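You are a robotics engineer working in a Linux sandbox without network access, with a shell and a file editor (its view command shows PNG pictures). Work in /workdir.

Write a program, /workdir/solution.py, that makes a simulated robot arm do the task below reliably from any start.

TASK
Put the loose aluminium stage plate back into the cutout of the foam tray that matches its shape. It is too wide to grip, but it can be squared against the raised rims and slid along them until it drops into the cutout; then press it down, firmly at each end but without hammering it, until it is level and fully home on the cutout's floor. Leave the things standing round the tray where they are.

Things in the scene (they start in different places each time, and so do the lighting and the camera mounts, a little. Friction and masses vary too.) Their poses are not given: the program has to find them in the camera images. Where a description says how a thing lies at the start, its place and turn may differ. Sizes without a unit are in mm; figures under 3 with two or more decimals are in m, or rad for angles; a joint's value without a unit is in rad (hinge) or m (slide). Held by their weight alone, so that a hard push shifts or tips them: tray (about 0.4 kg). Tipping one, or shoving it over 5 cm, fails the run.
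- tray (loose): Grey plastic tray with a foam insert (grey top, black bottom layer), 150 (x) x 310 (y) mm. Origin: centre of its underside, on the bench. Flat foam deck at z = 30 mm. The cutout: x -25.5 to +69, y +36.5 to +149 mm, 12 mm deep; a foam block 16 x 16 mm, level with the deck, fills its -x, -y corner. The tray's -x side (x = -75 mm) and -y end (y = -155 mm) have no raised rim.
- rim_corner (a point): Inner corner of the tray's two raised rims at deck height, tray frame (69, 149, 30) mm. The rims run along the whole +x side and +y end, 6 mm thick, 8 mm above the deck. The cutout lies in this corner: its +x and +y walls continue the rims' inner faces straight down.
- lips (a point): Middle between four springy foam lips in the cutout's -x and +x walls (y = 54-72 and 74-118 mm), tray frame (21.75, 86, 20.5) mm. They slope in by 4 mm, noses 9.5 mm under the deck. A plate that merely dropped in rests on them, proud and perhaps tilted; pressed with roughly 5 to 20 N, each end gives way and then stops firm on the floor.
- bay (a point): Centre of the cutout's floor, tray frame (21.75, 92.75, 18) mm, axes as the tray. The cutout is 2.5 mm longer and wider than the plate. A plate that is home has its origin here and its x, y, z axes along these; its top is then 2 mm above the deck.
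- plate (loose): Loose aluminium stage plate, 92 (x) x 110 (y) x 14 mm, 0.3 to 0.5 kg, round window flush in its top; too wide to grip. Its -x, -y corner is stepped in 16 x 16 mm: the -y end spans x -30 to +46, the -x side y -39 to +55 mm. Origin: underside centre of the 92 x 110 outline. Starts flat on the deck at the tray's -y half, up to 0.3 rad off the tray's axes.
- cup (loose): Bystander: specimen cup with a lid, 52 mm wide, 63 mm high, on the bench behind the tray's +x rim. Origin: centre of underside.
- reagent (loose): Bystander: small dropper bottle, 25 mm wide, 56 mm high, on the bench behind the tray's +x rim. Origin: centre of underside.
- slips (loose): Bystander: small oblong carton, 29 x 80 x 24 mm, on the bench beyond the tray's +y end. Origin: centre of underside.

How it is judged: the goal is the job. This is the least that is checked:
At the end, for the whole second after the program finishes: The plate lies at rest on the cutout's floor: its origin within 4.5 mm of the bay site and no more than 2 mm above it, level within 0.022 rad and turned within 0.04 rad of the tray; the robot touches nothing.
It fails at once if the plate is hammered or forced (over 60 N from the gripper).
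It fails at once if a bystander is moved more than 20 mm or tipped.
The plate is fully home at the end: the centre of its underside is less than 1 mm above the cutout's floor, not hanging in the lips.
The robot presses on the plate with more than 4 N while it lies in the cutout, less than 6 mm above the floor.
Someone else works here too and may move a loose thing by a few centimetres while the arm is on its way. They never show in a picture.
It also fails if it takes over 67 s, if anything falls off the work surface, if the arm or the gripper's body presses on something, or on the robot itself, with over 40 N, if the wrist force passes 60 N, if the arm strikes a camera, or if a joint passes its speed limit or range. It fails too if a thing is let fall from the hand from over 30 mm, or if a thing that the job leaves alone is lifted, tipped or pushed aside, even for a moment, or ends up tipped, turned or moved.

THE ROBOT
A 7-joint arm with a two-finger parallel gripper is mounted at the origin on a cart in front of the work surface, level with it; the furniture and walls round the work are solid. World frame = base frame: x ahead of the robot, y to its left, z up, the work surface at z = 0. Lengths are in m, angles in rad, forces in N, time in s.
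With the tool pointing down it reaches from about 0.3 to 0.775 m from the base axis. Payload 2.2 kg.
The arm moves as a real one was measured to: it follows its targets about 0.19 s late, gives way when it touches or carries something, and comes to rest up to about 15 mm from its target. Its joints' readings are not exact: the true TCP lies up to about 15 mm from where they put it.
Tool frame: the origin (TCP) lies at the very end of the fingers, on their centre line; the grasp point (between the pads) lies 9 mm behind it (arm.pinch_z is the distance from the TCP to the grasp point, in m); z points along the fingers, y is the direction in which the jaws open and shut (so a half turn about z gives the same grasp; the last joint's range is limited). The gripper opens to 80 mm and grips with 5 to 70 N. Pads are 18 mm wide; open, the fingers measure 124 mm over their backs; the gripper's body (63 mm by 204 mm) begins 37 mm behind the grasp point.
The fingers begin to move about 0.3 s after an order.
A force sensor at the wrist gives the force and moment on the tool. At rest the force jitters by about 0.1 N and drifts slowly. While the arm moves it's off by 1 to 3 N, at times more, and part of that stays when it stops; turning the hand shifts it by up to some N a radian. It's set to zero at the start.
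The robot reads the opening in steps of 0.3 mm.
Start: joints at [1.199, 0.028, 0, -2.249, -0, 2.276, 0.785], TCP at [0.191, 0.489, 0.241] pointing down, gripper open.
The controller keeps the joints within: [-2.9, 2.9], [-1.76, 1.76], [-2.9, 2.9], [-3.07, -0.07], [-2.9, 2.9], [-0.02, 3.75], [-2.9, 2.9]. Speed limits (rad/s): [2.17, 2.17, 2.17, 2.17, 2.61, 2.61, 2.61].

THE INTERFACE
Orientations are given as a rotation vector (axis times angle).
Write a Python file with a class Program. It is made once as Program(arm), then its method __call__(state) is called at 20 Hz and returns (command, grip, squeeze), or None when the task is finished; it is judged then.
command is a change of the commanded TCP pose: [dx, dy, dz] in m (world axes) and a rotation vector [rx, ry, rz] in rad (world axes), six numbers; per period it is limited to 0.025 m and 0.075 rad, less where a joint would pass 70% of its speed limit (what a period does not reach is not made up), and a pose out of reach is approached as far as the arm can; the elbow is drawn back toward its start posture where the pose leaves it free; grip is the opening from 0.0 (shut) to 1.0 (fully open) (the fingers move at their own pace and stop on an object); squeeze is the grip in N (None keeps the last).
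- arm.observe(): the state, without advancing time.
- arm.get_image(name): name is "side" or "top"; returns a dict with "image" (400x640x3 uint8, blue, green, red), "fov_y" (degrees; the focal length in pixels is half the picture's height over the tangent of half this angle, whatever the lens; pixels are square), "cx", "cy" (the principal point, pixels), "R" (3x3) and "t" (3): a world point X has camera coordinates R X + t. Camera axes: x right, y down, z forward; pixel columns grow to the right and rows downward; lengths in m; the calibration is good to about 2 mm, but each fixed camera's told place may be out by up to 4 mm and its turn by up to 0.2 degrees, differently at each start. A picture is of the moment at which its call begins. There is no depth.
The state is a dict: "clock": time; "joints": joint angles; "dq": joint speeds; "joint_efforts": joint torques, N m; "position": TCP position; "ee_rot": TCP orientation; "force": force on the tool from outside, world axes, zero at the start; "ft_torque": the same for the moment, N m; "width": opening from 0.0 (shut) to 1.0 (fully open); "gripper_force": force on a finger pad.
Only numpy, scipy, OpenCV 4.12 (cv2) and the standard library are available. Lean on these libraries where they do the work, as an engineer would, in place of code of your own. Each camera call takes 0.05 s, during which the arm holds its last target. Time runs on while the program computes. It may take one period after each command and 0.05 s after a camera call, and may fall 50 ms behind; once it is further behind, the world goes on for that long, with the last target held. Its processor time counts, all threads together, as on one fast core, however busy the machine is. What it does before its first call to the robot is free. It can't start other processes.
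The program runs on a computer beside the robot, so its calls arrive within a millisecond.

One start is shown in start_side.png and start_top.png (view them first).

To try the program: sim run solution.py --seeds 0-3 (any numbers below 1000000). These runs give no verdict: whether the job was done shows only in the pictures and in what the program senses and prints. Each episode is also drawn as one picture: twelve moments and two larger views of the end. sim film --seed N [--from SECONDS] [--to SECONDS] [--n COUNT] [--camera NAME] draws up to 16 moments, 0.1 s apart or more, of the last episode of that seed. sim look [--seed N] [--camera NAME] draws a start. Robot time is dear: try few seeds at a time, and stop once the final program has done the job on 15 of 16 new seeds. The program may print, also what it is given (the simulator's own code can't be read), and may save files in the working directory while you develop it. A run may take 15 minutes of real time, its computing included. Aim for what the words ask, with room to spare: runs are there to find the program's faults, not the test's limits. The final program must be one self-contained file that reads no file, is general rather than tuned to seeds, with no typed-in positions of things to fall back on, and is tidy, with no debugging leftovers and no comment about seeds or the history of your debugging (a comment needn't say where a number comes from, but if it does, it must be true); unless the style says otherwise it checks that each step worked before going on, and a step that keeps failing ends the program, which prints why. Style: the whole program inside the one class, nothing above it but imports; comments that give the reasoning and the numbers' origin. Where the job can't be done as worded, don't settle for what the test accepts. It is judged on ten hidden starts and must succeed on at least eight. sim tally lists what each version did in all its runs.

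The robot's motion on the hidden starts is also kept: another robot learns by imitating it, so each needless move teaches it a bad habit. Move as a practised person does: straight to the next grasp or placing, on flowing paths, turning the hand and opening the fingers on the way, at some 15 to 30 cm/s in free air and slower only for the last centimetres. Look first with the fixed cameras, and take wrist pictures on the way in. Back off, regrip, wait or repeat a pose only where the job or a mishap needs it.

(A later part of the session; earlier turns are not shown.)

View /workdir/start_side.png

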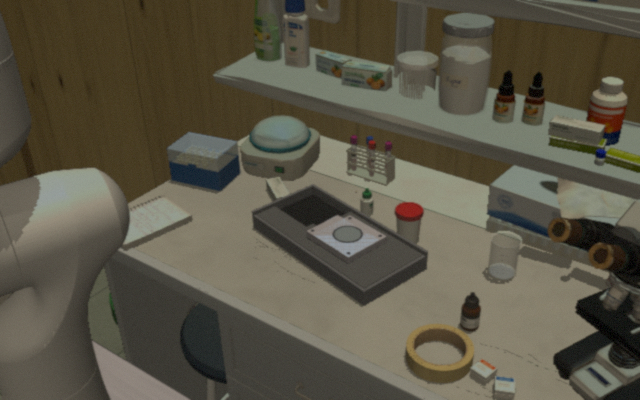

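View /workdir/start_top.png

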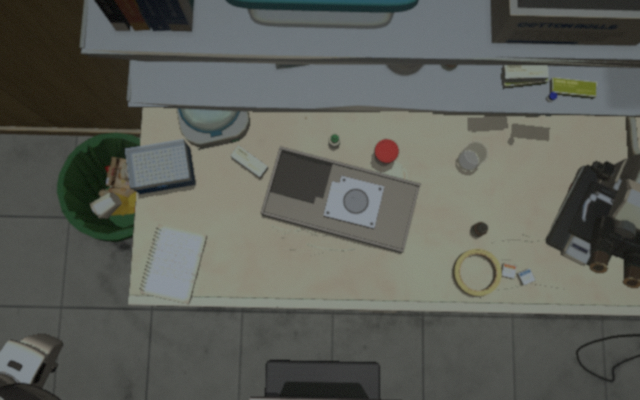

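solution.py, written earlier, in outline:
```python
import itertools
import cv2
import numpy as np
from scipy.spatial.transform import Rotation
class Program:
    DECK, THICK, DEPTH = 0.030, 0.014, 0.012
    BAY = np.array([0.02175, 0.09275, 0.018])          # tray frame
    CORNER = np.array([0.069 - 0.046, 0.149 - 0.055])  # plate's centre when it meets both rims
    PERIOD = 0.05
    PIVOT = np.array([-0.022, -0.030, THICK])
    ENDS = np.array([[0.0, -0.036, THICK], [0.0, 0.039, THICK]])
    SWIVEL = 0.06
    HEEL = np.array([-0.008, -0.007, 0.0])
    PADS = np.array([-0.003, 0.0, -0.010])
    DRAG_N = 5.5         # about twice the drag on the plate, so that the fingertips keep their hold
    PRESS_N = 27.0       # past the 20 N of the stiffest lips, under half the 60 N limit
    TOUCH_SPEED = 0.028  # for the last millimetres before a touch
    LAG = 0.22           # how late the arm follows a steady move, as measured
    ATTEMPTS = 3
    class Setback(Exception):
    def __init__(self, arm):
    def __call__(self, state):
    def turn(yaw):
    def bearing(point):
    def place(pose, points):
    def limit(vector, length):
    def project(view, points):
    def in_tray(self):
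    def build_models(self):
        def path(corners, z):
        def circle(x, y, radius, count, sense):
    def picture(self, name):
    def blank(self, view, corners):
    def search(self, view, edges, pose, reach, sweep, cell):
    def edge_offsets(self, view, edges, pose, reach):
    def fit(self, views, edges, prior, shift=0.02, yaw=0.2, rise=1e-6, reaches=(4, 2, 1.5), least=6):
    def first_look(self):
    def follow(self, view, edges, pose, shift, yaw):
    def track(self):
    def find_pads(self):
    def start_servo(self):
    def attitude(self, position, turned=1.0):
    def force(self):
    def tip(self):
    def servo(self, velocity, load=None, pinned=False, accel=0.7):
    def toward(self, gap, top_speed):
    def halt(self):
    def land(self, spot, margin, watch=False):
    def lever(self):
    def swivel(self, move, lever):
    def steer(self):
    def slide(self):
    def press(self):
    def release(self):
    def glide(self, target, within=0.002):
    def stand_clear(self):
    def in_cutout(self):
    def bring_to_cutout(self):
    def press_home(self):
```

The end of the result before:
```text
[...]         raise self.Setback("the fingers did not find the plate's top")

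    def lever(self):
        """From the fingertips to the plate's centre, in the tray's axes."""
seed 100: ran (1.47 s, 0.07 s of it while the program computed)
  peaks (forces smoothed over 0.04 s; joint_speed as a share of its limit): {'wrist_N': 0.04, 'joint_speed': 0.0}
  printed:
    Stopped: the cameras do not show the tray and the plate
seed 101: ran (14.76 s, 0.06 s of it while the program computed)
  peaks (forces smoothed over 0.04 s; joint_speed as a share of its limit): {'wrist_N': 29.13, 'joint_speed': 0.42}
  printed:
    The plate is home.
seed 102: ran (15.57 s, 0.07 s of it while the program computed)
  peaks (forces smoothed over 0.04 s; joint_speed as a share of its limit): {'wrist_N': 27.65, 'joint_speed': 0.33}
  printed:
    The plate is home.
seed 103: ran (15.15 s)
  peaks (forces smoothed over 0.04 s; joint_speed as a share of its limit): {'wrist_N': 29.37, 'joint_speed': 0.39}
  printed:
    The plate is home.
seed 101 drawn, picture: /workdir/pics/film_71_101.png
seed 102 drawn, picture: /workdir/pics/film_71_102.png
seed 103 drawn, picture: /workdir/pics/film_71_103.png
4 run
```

```bash
cd /workdir && cat grab.py; cat off.py; ls data | head -60; sim look --seed 100
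```

```text
import numpy as np, pickle
class Program:
    def __init__(s, arm):
        s.arm=arm
    def __call__(s, st):
        d={'st':st}
        for n in('top','side'):
            d[n]=s.arm.get_image(n)
        d['top2']=s.arm.get_image('top')
        pickle.dump(d,open('/workdir/data/g.pkl','wb'))
        return None
import pickle,time,numpy as np
from solution import Program
np.set_printoptions(precision=1,suppress=True,linewidth=200)
class A:
    def observe(s): return s.d['st']
    def get_image(s,n): return s.d[n]
for i in range(12):
    a=A(); a.d=pickle.load(open(f'data/s{i}.pkl','rb')); p=Program(a); p.alignment={'top':np.eye(4),'side':np.eye(4)}; p.tip_error=np.zeros(3)
    sc=[]; f=p.fit
    def g(*x,**k):
        r=f(*x,**k); sc.append(round(r[1],2)); return r
    p.fit=g; t=time.process_time()
    try: p.first_look(); print(i,p.tray*1e3,p.in_tray()*1e3,np.array(sc)*100,round(time.process_time()-t,3))
    except p.Failure as e: print(i,e,sc)
e484.pkl
e536.pkl
r0.pkl
r1.pkl
r10.pkl
r11.pkl
r12.pkl
r13.pkl
r14.pkl
r15.pkl
r16.pkl
r17.pkl
r18.pkl
r19.pkl
r2.pkl
r3.pkl
r4.pkl
r5.pkl
r6.pkl
r7.pkl
r9.pkl
s0.pkl
s1.pkl
s10.pkl
s11.pkl
s2.pkl
s3.pkl
s4.pkl
s5.pkl
s6.pkl
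s7.pkl
s8.pkl
s9.pkl
picture: /workdir/pics/look_1.png
```

View /workdir/pics/look_1.png

```bash
cd /workdir && sim run grab.py --seeds 100 | head -3; cp data/g.pkl data/s100.pkl
cat > off.py <<'E'
import pickle,time,sys,glob,numpy as np,cv2
from solution import Program
np.set_printoptions(precision=1,suppress=True,linewidth=200)
class A:
    def observe(s): return s.d['st']
    def get_image(s,n): return s.d[n]
ids=sys.argv[1:] or sorted((f[6:-4] for f in glob.glob('data/s*.pkl')),key=int)
for i in ids:
    a=A(); a.d=pickle.load(open(f'data/s{i}.pkl','rb')); p=Program(a)
    sc=[]; ims=[]; f=p.fit
    def g(*x,**k):
        r=f(*x,**k); sc.append(round(r[1],2))
        if len(ids)==1:
            v=x[0][0]; print(v['name'],x[2]*1e3,'->',r[0]*1e3,r[1]); z=3
            o=p.project(v,p.place(x[2],[0,0,.03])).astype(int)-[110,70]; o=np.maximum(o,0)
            im=cv2.resize(a.d[v['name']]['image'][o[1]:o[1]+140,o[0]:o[0]+220],(660,420),interpolation=cv2.INTER_CUBIC)
            for q,c in((x[2],(255,0,0)),(r[0],(0,0,255))):
                for u in p.project(v,p.place(q,x[1][:,:3])): cv2.circle(im,tuple(((u-o+.5)*z).astype(int)),1,c,-1)
            ims.append(im)
        return r
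    p.fit=g; t=time.process_time()
    try: p.first_look(); print(i,p.tray*1e3,p.in_tray()*1e3,np.array(sc)*100,round(time.process_time()-t,3))
    except p.Setback as e: print(i,e,sc)
    if ims:
        ims+=[ims[0]*0]*(len(ims)%2); cv2.imwrite('z.png',np.vstack([np.hstack(ims[k:k+2]) for k in range(0,len(ims),2)]))
E
python3 off.py 100
```

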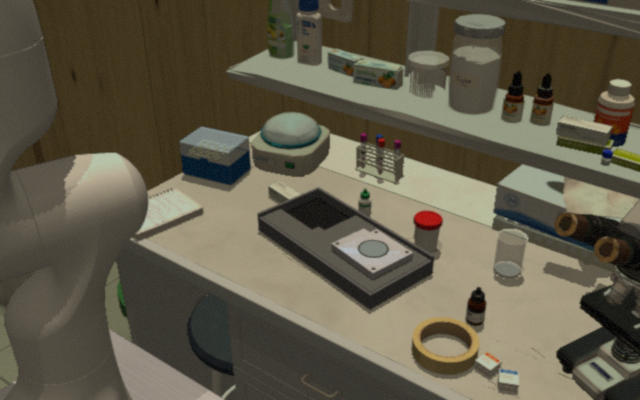

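```text
seed 100: ran (1.45 s)
  peaks (forces smoothed over 0.04 s; joint_speed as a share of its limit): {'wrist_N': 0.04, 'joint_speed': 0.0}
1 run
top [ 529.9  -37.2    0.     0.     0.  -235.5] -> [ 535.   -38.6   -0.    -0.    -0.  -227. ] 1.0
top [ 519.6 -120.6   30.    -0.    -0.  -303.3] -> [ 519.2 -119.6   30.     0.     0.  -264.7] 0.3516483516483517
side [ 535.   -38.6   -0.    -0.    -0.  -227. ] -> [ 529.5  -35.8   -0.    -0.    -0.  -227.5] 1.0
side [ 513.8 -116.8   30.    -0.    -0.  -265.2] -> [ 514.3 -116.4   30.    -0.    -0.  -273.9] 0.3516483516483517
top [ 535.   -38.6   -0.    -0.    -0.  -218.3] -> [ 535.7  -38.9   -0.     0.     0.  -218.4] 1.0
100 the cameras do not show the tray and the plate [np.float64(1.0), np.float64(0.35), np.float64(1.0), np.float64(0.35), np.float64(1.0)]
```

View /workdir/z.png

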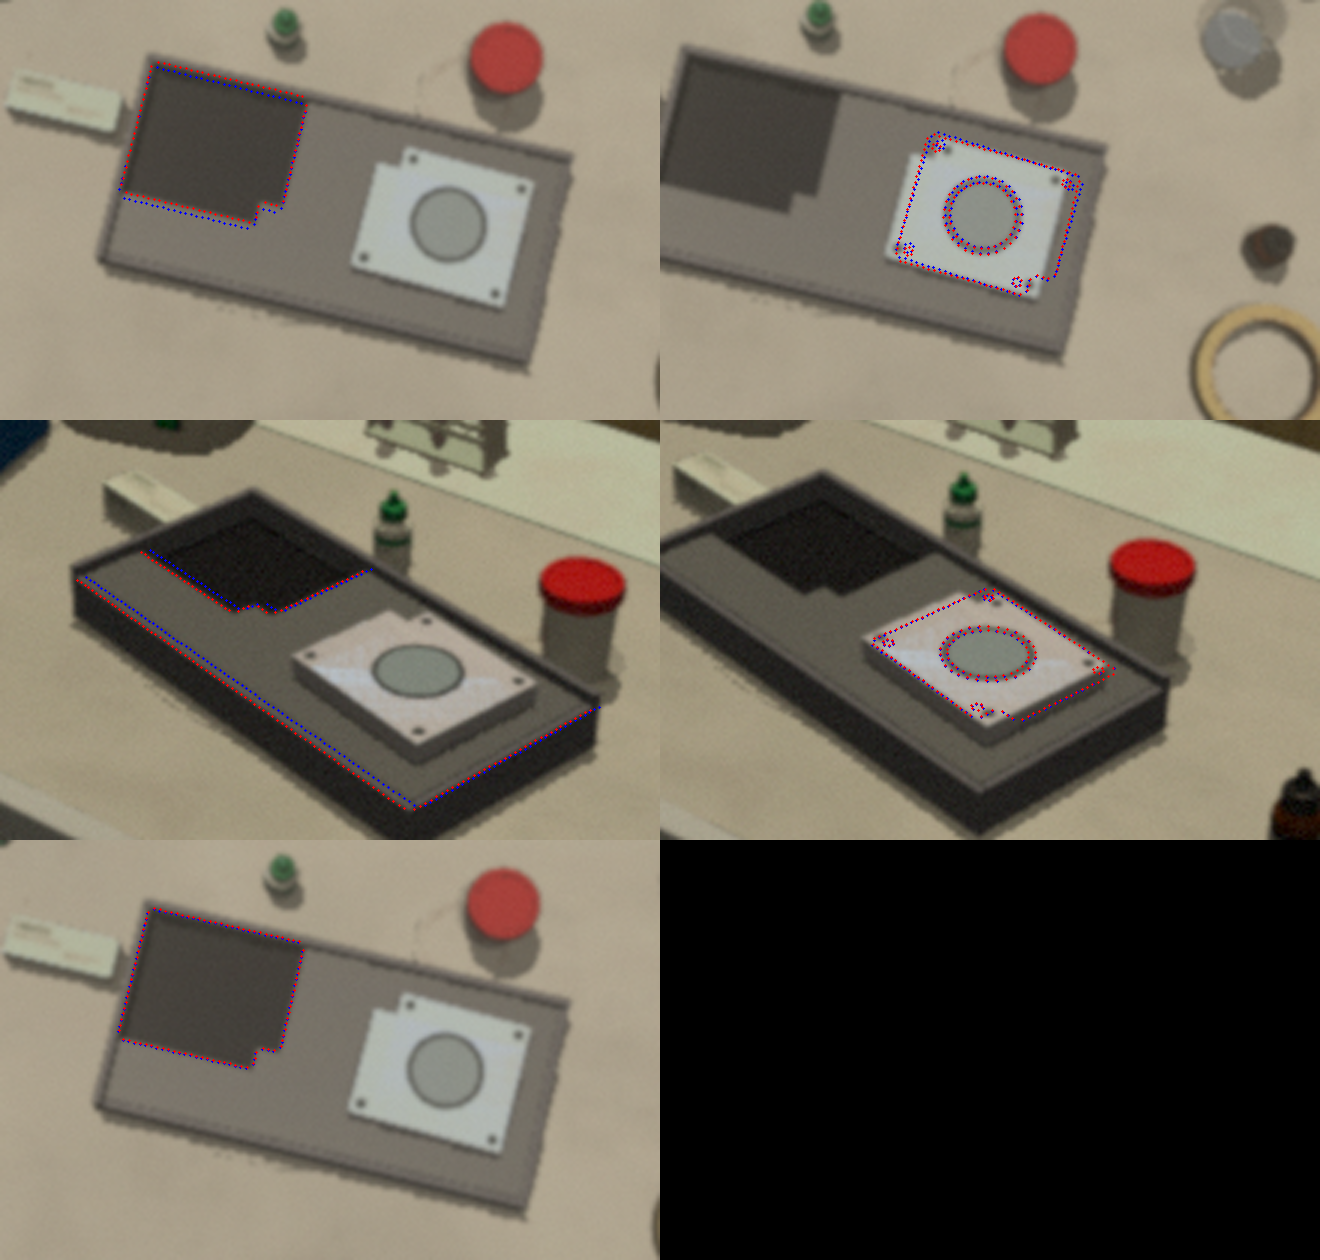

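```bash
cd /workdir && mkdir -p looks && time (for s in $(seq 200 247); do f=$(sim look --seed $s --camera top | awk '{print $2}'); mv $f looks/$s.png; done); python3 - <<'E'
import cv2,numpy as np
T=[]
for s in range(200,248):
    im=cv2.imread(f'/workdir/looks/{s}.png')[140:350,220:480].copy(); cv2.putText(im,str(s),(3,15),0,.5,(0,255,255),1); T.append(im)
cv2.imwrite('/workdir/z.png',np.vstack([np.hstack(T[k:k+8]) for k in range(0,48,8)]))
E
```

View /workdir/z.png

```text

real	3m28.526s
user	0m2.649s
sys	0m0.763s
```

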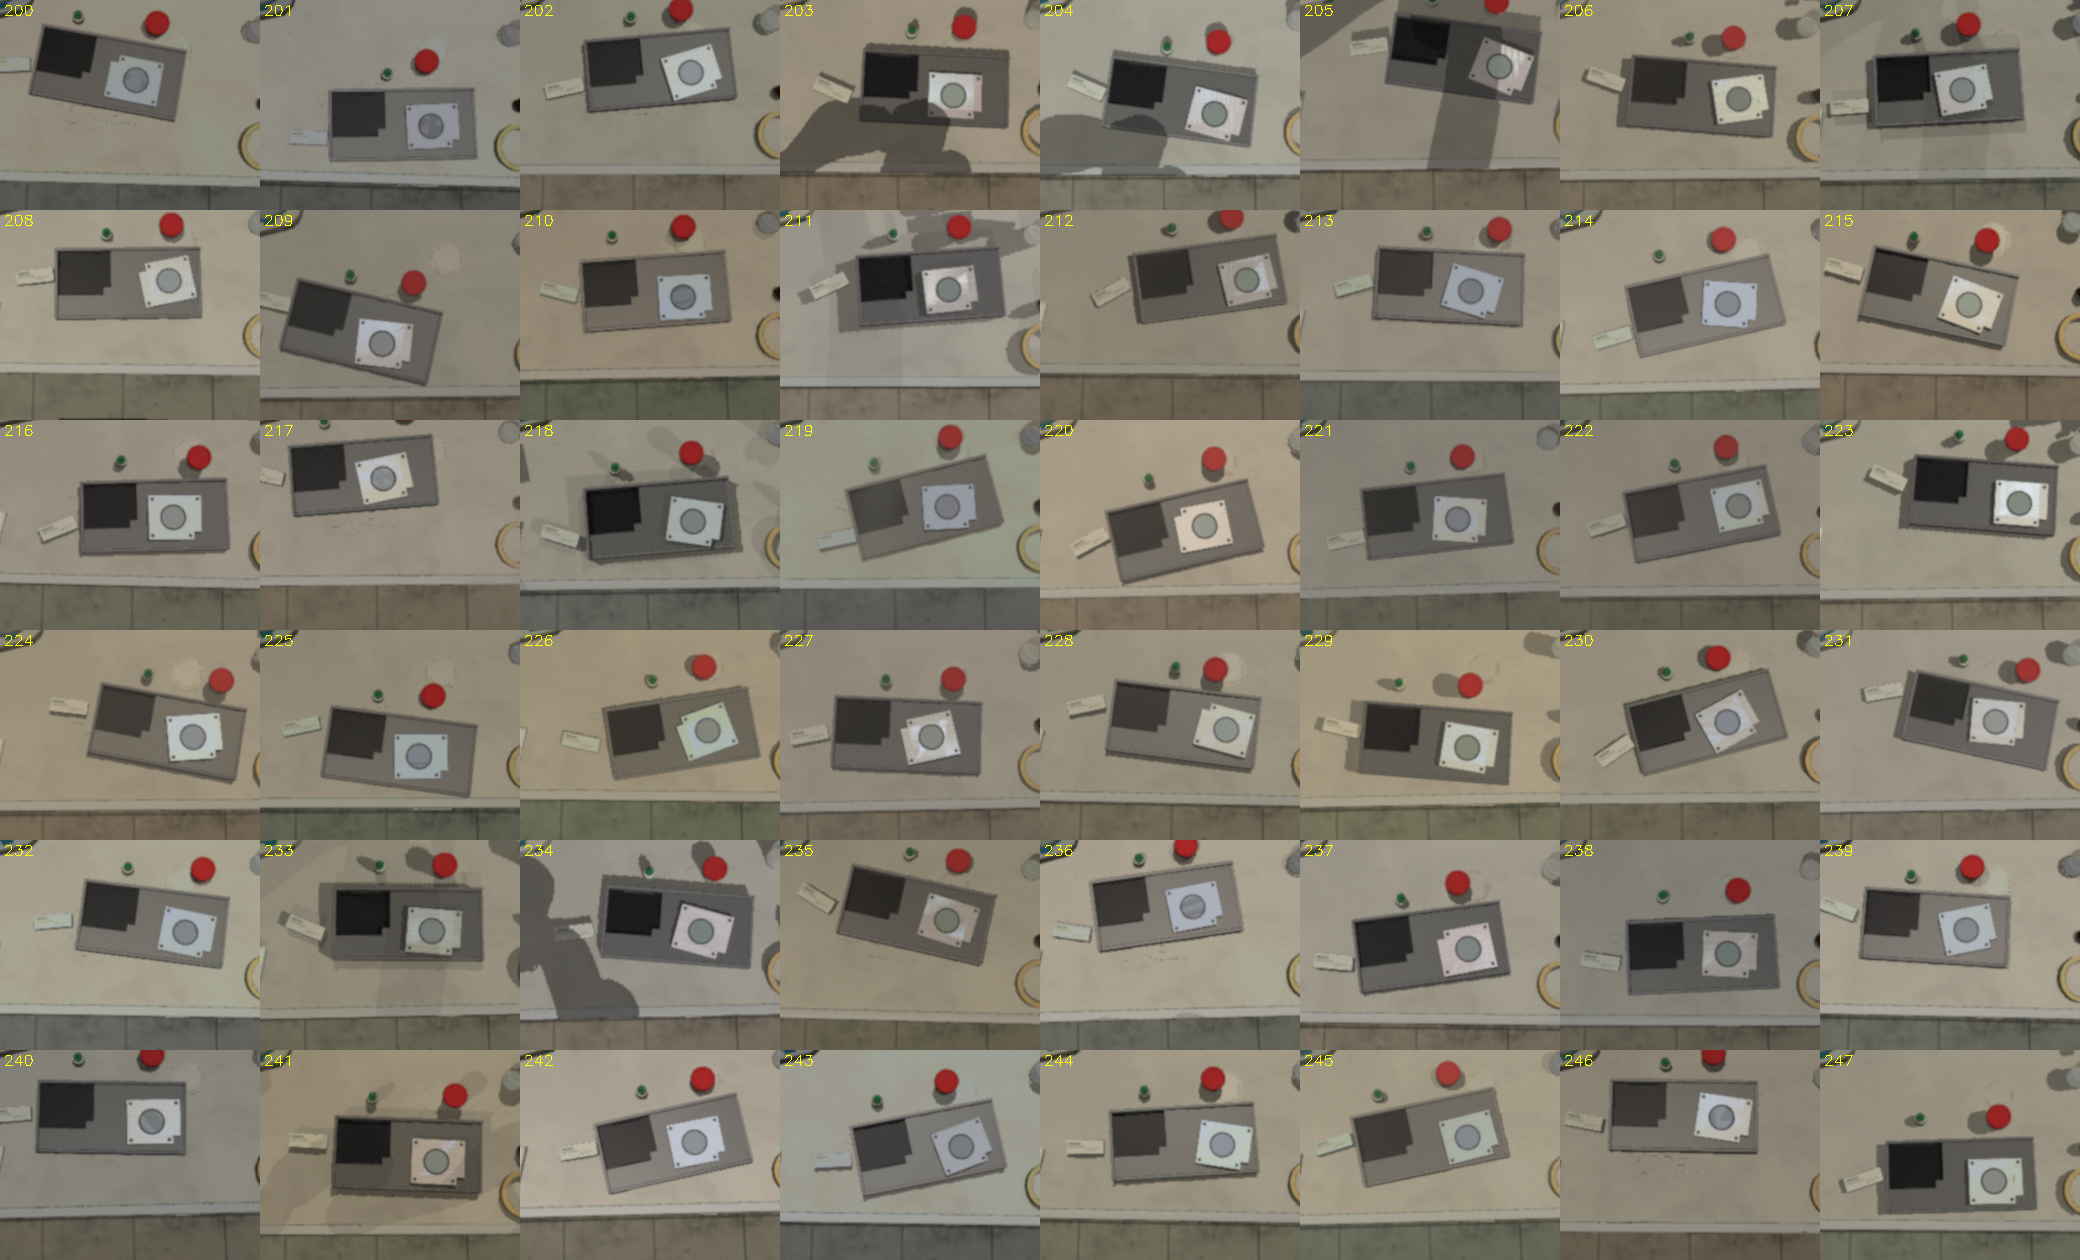

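```bash
cd /workdir && cat > survey.py <<'E'
import pickle,glob,numpy as np,cv2
from solution import Program
np.set_printoptions(precision=0,suppress=True,linewidth=200)
class A:
    def observe(s): return s.d['st']
    def get_image(s,n): return s.d[n]
a=A(); a.d=pickle.load(open('data/s100.pkl','rb'))
for f in sorted(glob.glob('looks/*.png')):
    a.d['top']['image']=cv2.imread(f); p=Program(a); top=p.picture('top')
    ray=np.linalg.solve(top["P"][:,:3],[320,200,1]); mid=np.r_[top["eye"]-ray*top["eye"][2]/ray[2],0,0,0]
    tray=p.search(top,p.tray_edges,mid,.22,.7,.005); tray,ts=p.fit([top],p.cutout_edges,tray,reaches=(6,3,1.5)); R=[]
    for k in range(4):
        q=np.r_[p.place(tray,[0,-.05,.03]),0,0,tray[5]+k*np.pi/2]
        R.append(p.fit([top],p.plate_edges,p.search(top,p.plate_edges,q,.08,.79,.003)))
    k=np.argmax([r[1] for r in R]); p.tray,p.plate=tray,R[k][0]
    print(f,'%.2f'%ts,k,np.array([r[1] for r in R])*100,p.in_tray()[[0,1,5]]*1e3,tray[[0,1,5]]*1e3)
E
python3 survey.py
```

```text
looks/200.png 1.00 2 [ 51.  48. 100.  48.] [  -9.  -56. 3128.] [ 545.    4. -177.]
looks/201.png 0.93 0 [82. 36. 29. 35.] [ -5. -59.  31.] [435. -71.  20.]
looks/202.png 1.00 0 [100.  45.  49.  40.] [-15. -66. 200.] [551. -64. 100.]
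looks/203.png 0.98 0 [100.  46.  51.  52.] [-16. -41.  -8.] [511. -95. -39.]
looks/204.png 1.00 0 [100.  48.  45.  36.] [ -20.  -77. -137.] [ 484.  -64. -127.]
looks/205.png 0.75 0 [69. 45. 40. 48.] [ -13.  -81. -249.] [ 578. -112. -133.]
looks/206.png 0.72 0 [93. 32. 52. 36.] [ -3. -78. 216.] [496. -69. -73.]
looks/207.png 0.88 0 [100.  48.  49.  47.] [-10. -31. 120.] [513. -39.  64.]
looks/208.png 1.00 2 [ 29.  48. 100.  47.] [   0.  -80. 3325.] [543. -40.  24.]
looks/209.png 1.00 0 [100.  47.  40.  49.] [-18. -53. 126.] [ 443.   18. -228.]
looks/210.png 1.00 0 [99. 45. 49. 45.] [-19. -59. -24.] [526. -54.  81.]
looks/211.png 0.72 0 [99. 41. 49. 41.] [-14. -39.  36.] [538. -86.  82.]
looks/212.png 1.00 0 [100.  47.  49.  33.] [-16. -78.  79.] [ 554. -127.  147.]
looks/213.png 1.00 0 [100.  48.  49.  18.] [ -13.  -48. -251.] [538. -83. -44.]
looks/214.png 1.00 0 [100.  49.  46.  45.] [ -11.  -49. -291.] [496. -73. 233.]
looks/215.png 1.00 0 [100.  37.  36.  41.] [ -10.  -70. -158.] [ 518.  -18. -202.]
looks/216.png 1.00 0 [100.  48.  49.  34.] [ -7. -40. -24.] [496. -95.  36.]
looks/217.png 1.00 0 [100.  49.  35.  49.] [-13. -44. 129.] [581.  13.  92.]
looks/218.png 0.98 0 [100.  48.  35.  49.] [ -17.  -72. -230.] [491. -61.  93.]
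looks/219.png 1.00 0 [100.  51.  49.  44.] [ -16.  -47. -196.] [515. -73. 255.]
looks/220.png 1.00 2 [ 35.  38. 100.  45.] [  -4.  -37. 3100.] [466. -73. 238.]
looks/221.png 1.00 0 [100.  51.  49.  49.] [ -14.  -45. -182.] [494. -57. 121.]
looks/222.png 1.00 0 [100.  47.  49.  44.] [ -2. -82.  17.] [501. -66. 203.]
looks/223.png 0.57 0 [100.  38.  52.  42.] [-15. -77.   6.] [ 541. -115.  -78.]
looks/224.png 1.00 0 [100.  51.  49.  47.] [ -4. -57. 256.] [ 485. -120. -179.]
looks/225.png 1.00 0 [100.  44.  49.  46.] [ -7. -44. 133.] [ 442.  -62. -127.]
looks/226.png 1.00 2 [ 49.  47. 100.  47.] [  -5.  -48. 3330.] [ 479. -110.  164.]
looks/227.png 0.98 2 [ 36.  45. 100.  45.] [  -6.  -46. 3406.] [476. -36. -38.]
looks/228.png 1.00 2 [ 38.  45. 100.  45.] [  -3.  -85. 2998.] [ 499.  -71. -119.]
looks/229.png 0.47 0 [100.  47.  35.  47.] [ -9. -68. -92.] [461. -55. -71.]
looks/230.png 1.00 0 [100.  54.  38.  49.] [-13. -45. 239.] [503. -77. 265.]
looks/231.png 1.00 0 [100.  46.  49.  27.] [  0. -34. 116.] [ 508. -107. -205.]
looks/232.png 1.00 0 [100.  43.  51.  51.] [-13. -72. -78.] [ 521.  -91. -123.]
looks/233.png 1.00 0 [79. 46. 40. 38.] [-18. -54. -78.] [521. -79.   2.]
looks/234.png 0.89 0 [75. 43. 38. 40.] [ -10.  -53. -193.] [ 515. -100.  -73.]
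looks/235.png 1.00 0 [100.  51.  35.  47.] [ -2. -69. -86.] [ 541.  -55. -214.]
looks/236.png 1.00 0 [99. 40. 49. 41.] [-11. -57.  51.] [558. -36. 151.]
looks/237.png 1.00 2 [ 47.  44. 100.  43.] [ -19.  -73. 3197.] [473. -42. 143.]
looks/238.png 1.00 0 [96. 45. 36. 38.] [ -4. -57. -92.] [456. -66.  53.]
looks/239.png 1.00 0 [100.  48.  49.  46.] [ -3. -67. 263.] [513. -13. -59.]
looks/240.png 1.00 0 [90. 40. 48. 45.] [-12. -89.  21.] [556.  -2.   0.]
looks/241.png 1.00 0 [100.  49.  49.  46.] [-16. -62. -14.] [478. -79. -30.]
looks/242.png 1.00 0 [100.  49.  49.  51.] [ -9. -46. -25.] [501. -91. 224.]
looks/243.png 1.00 0 [100.  40.  48.  45.] [-14. -69. 156.] [493. -82. 205.]
looks/244.png 0.94 0 [100.  51.  37.  46.] [ -14.  -82. -211.] [504. -72.  65.]
looks/245.png 1.00 0 [100.  49.  49.  41.] [-20. -80.  43.] [514. -42. 217.]
looks/246.png 1.00 0 [99. 45. 52. 46.] [  -6.  -84. -136.] [559. -28.  -8.]
looks/247.png 0.98 0 [100.  47.  35.  37.] [-16. -70.  -5.] [434. -65.  36.]
```

```bash
cd /workdir && cp solution.py v14.py && python3 - <<'E'
import pickle,numpy as np
from scipy.spatial.transform import Rotation as Ro
np.set_printoptions(precision=2,suppress=True,linewidth=200)
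for sd in (9,14):
    log,_=pickle.load(open(f'data/r{sd}.pkl','rb'))
    for l in log[::6]:
        s=l['st']; R=Ro.from_rotvec(s['ee_rot']).as_matrix()
        print('%.2f'%s['clock'],l['phase'][:5],R.T@s['force'],R.T@s['ft_torque'],'q7 %.2f'%s['joints'][6], s['joint_efforts'][4:])
E
```

```text
0.15 land [ 0.01 -0.06  0.14] [-0.  0.  0.] q7 0.79 [ 0.45  2.2  -0.07]
0.45 land [-0.36 -1.08  0.16] [ 0.1  0.  -0. ] q7 0.79 [ 0.32  2.53 -0.28]
0.75 land [ 0.03 -0.22 -0.61] [ 0.02  0.03 -0.  ] q7 0.77 [ 0.24  2.91 -0.32]
1.05 land [-0.05  0.16  0.  ] [-0.   -0.06 -0.01] q7 0.74 [ 0.26  3.03 -0.32]
1.35 land [0.37 0.59 0.35] [ 0.02 -0.14 -0.01] q7 0.71 [ 0.56  3.08 -0.31]
1.65 land [-1.01  0.32 -0.56] [ 0.05 -0.22 -0.01] q7 0.68 [ 1.42  3.13 -0.32]
1.95 land [-0.93  0.88  0.51] [ 0.07 -0.26 -0.01] q7 0.63 [ 1.35  3.17 -0.32]
2.30 land [-1.5   0.96 -0.09] [-0.02 -0.32  0.01] q7 0.52 [ 0.91  3.17 -0.3 ]
2.75 land [-0.5   0.74 -0.23] [ 0.11 -0.31 -0.01] q7 0.24 [ 0.91  3.16 -0.25]
3.20 land [-0.47  1.44 -0.21] [ 0.1 -0.3 -0. ] q7 -0.08 [ 0.72  3.07 -0.22]
3.65 land [-0.14 -0.27 -0.12] [ 0.25 -0.25 -0.  ] q7 -0.15 [-0.02  2.94 -0.18]
4.10 land [-0.63  0.25  0.43] [ 0.22 -0.27 -0.  ] q7 -0.15 [-0.82  3.18 -0.36]
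4.55 slide [-1.3   3.07 -5.68] [-0.27 -0.5  -0.04] q7 -0.15 [-1.09  2.43  0.41]
5.00 slide [-1.02  2.89 -5.12] [-0.24 -0.43 -0.03] q7 -0.09 [-1.01  2.14  0.36]
5.45 slide [-1.4   4.09 -9.75] [-0.49 -0.61 -0.03] q7 -0.03 [-1.18  1.74  0.38]
5.90 slide [-0.58  3.13 -5.49] [-0.4  -0.37 -0.02] q7 0.03 [-1.05  1.84  0.36]
6.35 slide [-0.84  2.78 -4.82] [-0.31 -0.35 -0.03] q7 0.10 [-1.07  2.38  0.38]
6.80 slide [-0.48  1.78 -3.22] [-0.2  -0.3  -0.02] q7 0.16 [-0.94  2.67  0.34]
7.25 slide [-1.16  2.31 -3.87] [-0.27 -0.42 -0.02] q7 0.19 [-1.04  2.65  0.36]
7.60 land [-1.04 -0.52  0.71] [ 0.23 -0.36 -0.  ] q7 0.21 [-0.78  1.94  0.34]
7.90 land [-0.21  0.14 -0.07] [ 0.14 -0.31  0.  ] q7 0.22 [-0.81  1.57  0.26]
8.20 land [-0.66  0.51  0.45] [ 0.17 -0.33 -0.  ] q7 0.22 [-0.8   2.31  0.31]
8.50 press [-1.6   0.61 -3.83] [ 0.1  -0.53 -0.03] q7 0.22 [-0.85  2.55  0.36]
8.80 press [ -1.51   0.55 -16.71] [ 0.29 -0.64 -0.02] q7 0.23 [-0.86  2.07  0.36]
9.10 press [  2.58   1.62 -22.5 ] [0.1  0.18 0.02] q7 0.25 [-0.77  0.71  0.32]
9.40 relea [  4.11   2.98 -28.75] [-0.05  0.45  0.03] q7 0.26 [-0.79 -0.69  0.31]
9.70 relea [  1.67   1.92 -15.31] [-0.01 -0.02  0.01] q7 0.26 [-0.84 -0.05  0.34]
10.00 land [-0.52  0.31  0.42] [ 0.13 -0.31 -0.01] q7 0.28 [-0.84  1.67  0.36]
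10.30 land [-0.04  1.66  0.16] [ 0.06 -0.31 -0.01] q7 0.33 [-0.51  1.57  0.37]
10.60 land [-0.59 -0.68  0.14] [ 0.22 -0.34 -0.01] q7 0.42 [0.27 2.54 0.31]
10.90 land [-0.22  0.49 -0.16] [ 0.11 -0.3  -0.01] q7 0.44 [-0.23  2.63  0.35]
11.20 land [-0.46  0.71  0.1 ] [ 0.1  -0.31 -0.01] q7 0.44 [-0.61  3.23  0.33]
11.50 press [-2.65  0.73 -6.05] [ 0.09 -0.79 -0.03] q7 0.45 [-0.84  3.15  0.36]
11.80 press [  1.08   0.3  -13.81] [ 0.17 -0.05  0.01] q7 0.46 [-0.74  1.68  0.33]
12.10 press [  3.81   1.44 -22.9 ] [0.12 0.44 0.03] q7 0.46 [-0.74  0.45  0.3 ]
12.40 relea [  5.1    2.03 -28.4 ] [0.03 0.66 0.03] q7 0.47 [-0.75 -0.96  0.29]
12.70 relea [  0.47   1.47 -13.16] [ 0.05 -0.23 -0.  ] q7 0.47 [-0.84  0.35  0.34]
13.00 glide [-0.55  0.37  0.4 ] [ 0.11 -0.33 -0.01] q7 0.48 [-0.78  1.7   0.34]
13.30 glide [-0.25  0.65 -0.7 ] [ 0.1  -0.3  -0.01] q7 0.49 [-0.7   1.61  0.33]
13.65 job [-0.5  1.4  0.4] [-0.01 -0.38 -0.01] q7 0.51 [-0.86  1.65  0.38]
13.95 job [-0.2   0.52 -0.36] [ 0.05 -0.34  0.01] q7 0.61 [-0.68  1.68  0.25]
14.25 job [-1.09 -0.29 -0.08] [ 0.07 -0.35  0.  ] q7 0.63 [-0.52  1.66  0.31]
14.55 job [ 0.6  -0.26 -0.  ] [ 0.13 -0.35 -0.  ] q7 0.63 [0.3  1.69 0.26]
14.85 job [-0.04 -0.04 -0.66] [ 0.1  -0.32 -0.01] q7 0.63 [0.35 1.63 0.03]
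15.30 end [-0.37  0.23  0.1 ] [ 0.07 -0.36 -0.01] q7 0.63 [ 0.37  1.68 -0.03]
0.16 land [-0.08 -0.04 -0.23] [-0.   -0.01  0.  ] q7 0.79 [ 0.46  2.2  -0.06]
0.46 land [ 0.22 -1.35 -0.38] [ 0.09 -0.   -0.01] q7 0.79 [ 0.34  2.97 -0.26]
0.76 land [ 0.57 -1.37 -0.44] [ 0.03 -0.03 -0.  ] q7 0.77 [ 0.39  2.97 -0.33]
1.06 land [ 0.08 -0.25  0.75] [ 0.01 -0.12  0.01] q7 0.74 [ 0.7   3.11 -0.33]
1.36 land [ 0.24 -0.37  0.02] [ 0.04 -0.22  0.01] q7 0.71 [ 1.47  3.18 -0.35]
1.66 land [ 0.15 -0.12  1.03] [ 0.06 -0.34  0.01] q7 0.65 [ 1.41  3.27 -0.34]
1.96 land [-0.88  0.01  0.6 ] [ 0.09 -0.42  0.  ] q7 0.57 [ 1.31  3.31 -0.34]
2.26 land [-0.2  -0.51 -0.38] [ 0.07 -0.46  0.01] q7 0.49 [ 1.3   3.35 -0.38]
2.66 land [-0.27  0.17  0.27] [ 0.11 -0.45  0.01] q7 0.36 [ 1.07  3.28 -0.32]
3.11 land [-0.06  0.61  1.01] [ 0.17 -0.42 -0.01] q7 0.17 [ 0.32  3.25 -0.31]
3.56 land [-0.51  0.51  0.21] [ 0.2 -0.5  0. ] q7 0.00 [-0.9   3.29 -0.29]
4.01 land [ 0.48 -0.2  -0.23] [ 0.33 -0.38  0.01] q7 -0.01 [-0.65  3.3  -0.09]
4.46 slide [-0.72  0.99 -5.83] [ 0.16 -0.64 -0.02] q7 -0.01 [-0.82  2.85  0.16]
4.91 slide [-0.15  2.23 -4.68] [-0.21 -0.49 -0.01] q7 0.02 [-0.84  2.55  0.35]
5.36 slide [-0.14  2.64 -4.62] [-0.2  -0.51 -0.03] q7 0.06 [-0.85  2.09  0.34]
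5.81 slide [-0.51  3.11 -6.02] [-0.35 -0.58 -0.02] q7 0.10 [-0.95  1.71  0.34]
6.26 slide [-0.95  2.89 -6.55] [-0.46 -0.73 -0.03] q7 0.15 [-0.92  1.85  0.34]
6.71 slide [ 0.25  2.42 -5.67] [-0.39 -0.51 -0.02] q7 0.20 [-0.88  2.48  0.33]
7.16 slide [ 0.83  2.01 -4.26] [-0.23 -0.4  -0.01] q7 0.26 [-0.68  2.63  0.34]
7.61 slide [-0.11  2.39 -4.38] [-0.39 -0.52 -0.03] q7 0.28 [-0.95  2.67  0.36]
8.01 land [ 0.41 -1.4  -0.12] [ 0.26 -0.48  0.02] q7 0.31 [-0.69  3.43  0.34]
8.31 land [ 0.18  0.08 -0.37] [ 0.19 -0.47  0.01] q7 0.31 [-0.7   1.69  0.17]
8.61 land [-0.04 -0.14  0.05] [ 0.18 -0.5   0.01] q7 0.31 [-0.72  2.04  0.26]
8.91 press [-1.38 -1.13 -3.52] [ 0.47 -0.81  0.  ] q7 0.31 [-0.68  2.17  0.34]
9.21 press [  3.47   0.82 -13.42] [0.14 0.3  0.07] q7 0.32 [-0.72  2.11  0.28]
9.51 press [  4.5    1.3  -19.89] [0.16 0.29 0.06] q7 0.33 [-0.67  0.85  0.31]
9.81 press [  7.26   2.55 -25.51] [-0.1   0.91  0.07] q7 0.33 [-0.67 -0.58  0.27]
10.11 relea [  5.18   3.11 -19.85] [-0.24  0.42  0.05] q7 0.34 [-0.8  -0.89  0.31]
10.41 land [-0.3   0.11  0.37] [ 0.2  -0.54  0.  ] q7 0.34 [-0.71  1.91  0.35]
10.71 land [0.05 0.97 0.39] [ 0.1  -0.51  0.01] q7 0.37 [-0.71  1.72  0.37]
11.01 land [ 1.32 -1.2  -0.09] [ 0.24 -0.48  0.01] q7 0.44 [0.36 2.3  0.32]
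11.31 land [0.24 0.02 0.03] [ 0.15 -0.47  0.01] q7 0.47 [0.04 2.47 0.33]
11.61 land [ 0.3  -0.36 -0.11] [ 0.13 -0.49  0.01] q7 0.47 [-0.23  3.32  0.34]
11.91 press [-1.05 -1.42 -7.64] [ 0.5  -0.82  0.  ] q7 0.48 [-0.42  3.1   0.34]
12.21 press [  3.86   0.29 -16.48] [0.21 0.17 0.03] q7 0.48 [-0.59  1.17  0.31]
12.51 press [  7.2    1.21 -23.68] [0.06 0.83 0.06] q7 0.49 [-0.64 -0.14  0.3 ]
12.81 relea [  8.08   1.28 -26.26] [0.09 1.02 0.07] q7 0.49 [-0.61 -1.34  0.29]
13.11 relea [ 0.99  0.45 -7.92] [ 0.03 -0.41  0.01] q7 0.49 [-0.74  0.98  0.34]
13.41 glide [-0.87 -0.56  0.81] [ 0.15 -0.55  0.01] q7 0.50 [-0.65  1.86  0.35]
13.71 glide [0.3  0.55 0.05] [ 0.12 -0.46  0.  ] q7 0.50 [-0.64  1.65  0.35]
14.06 job [0.26 0.37 0.89] [ 0.03 -0.56  0.01] q7 0.52 [-0.77  1.99  0.37]
14.36 job [ 0.09 -0.4   0.41] [ 0.1  -0.51  0.01] q7 0.60 [-0.63  1.79  0.31]
14.66 job [-0.46  0.3   0.25] [ 0.09 -0.52  0.01] q7 0.64 [-0.58  1.79  0.3 ]
14.96 job [-0.66 -0.71 -0.34] [ 0.11 -0.52  0.01] q7 0.66 [-0.53  1.81  0.29]
15.26 job [ 0.65 -1.06 -0.53] [ 0.17 -0.47  0.01] q7 0.67 [-0.38  1.76  0.33]
15.56 job [ 0.16 -0.02 -0.01] [ 0.11 -0.51  0.  ] q7 0.67 [-0.4   1.77  0.18]
```

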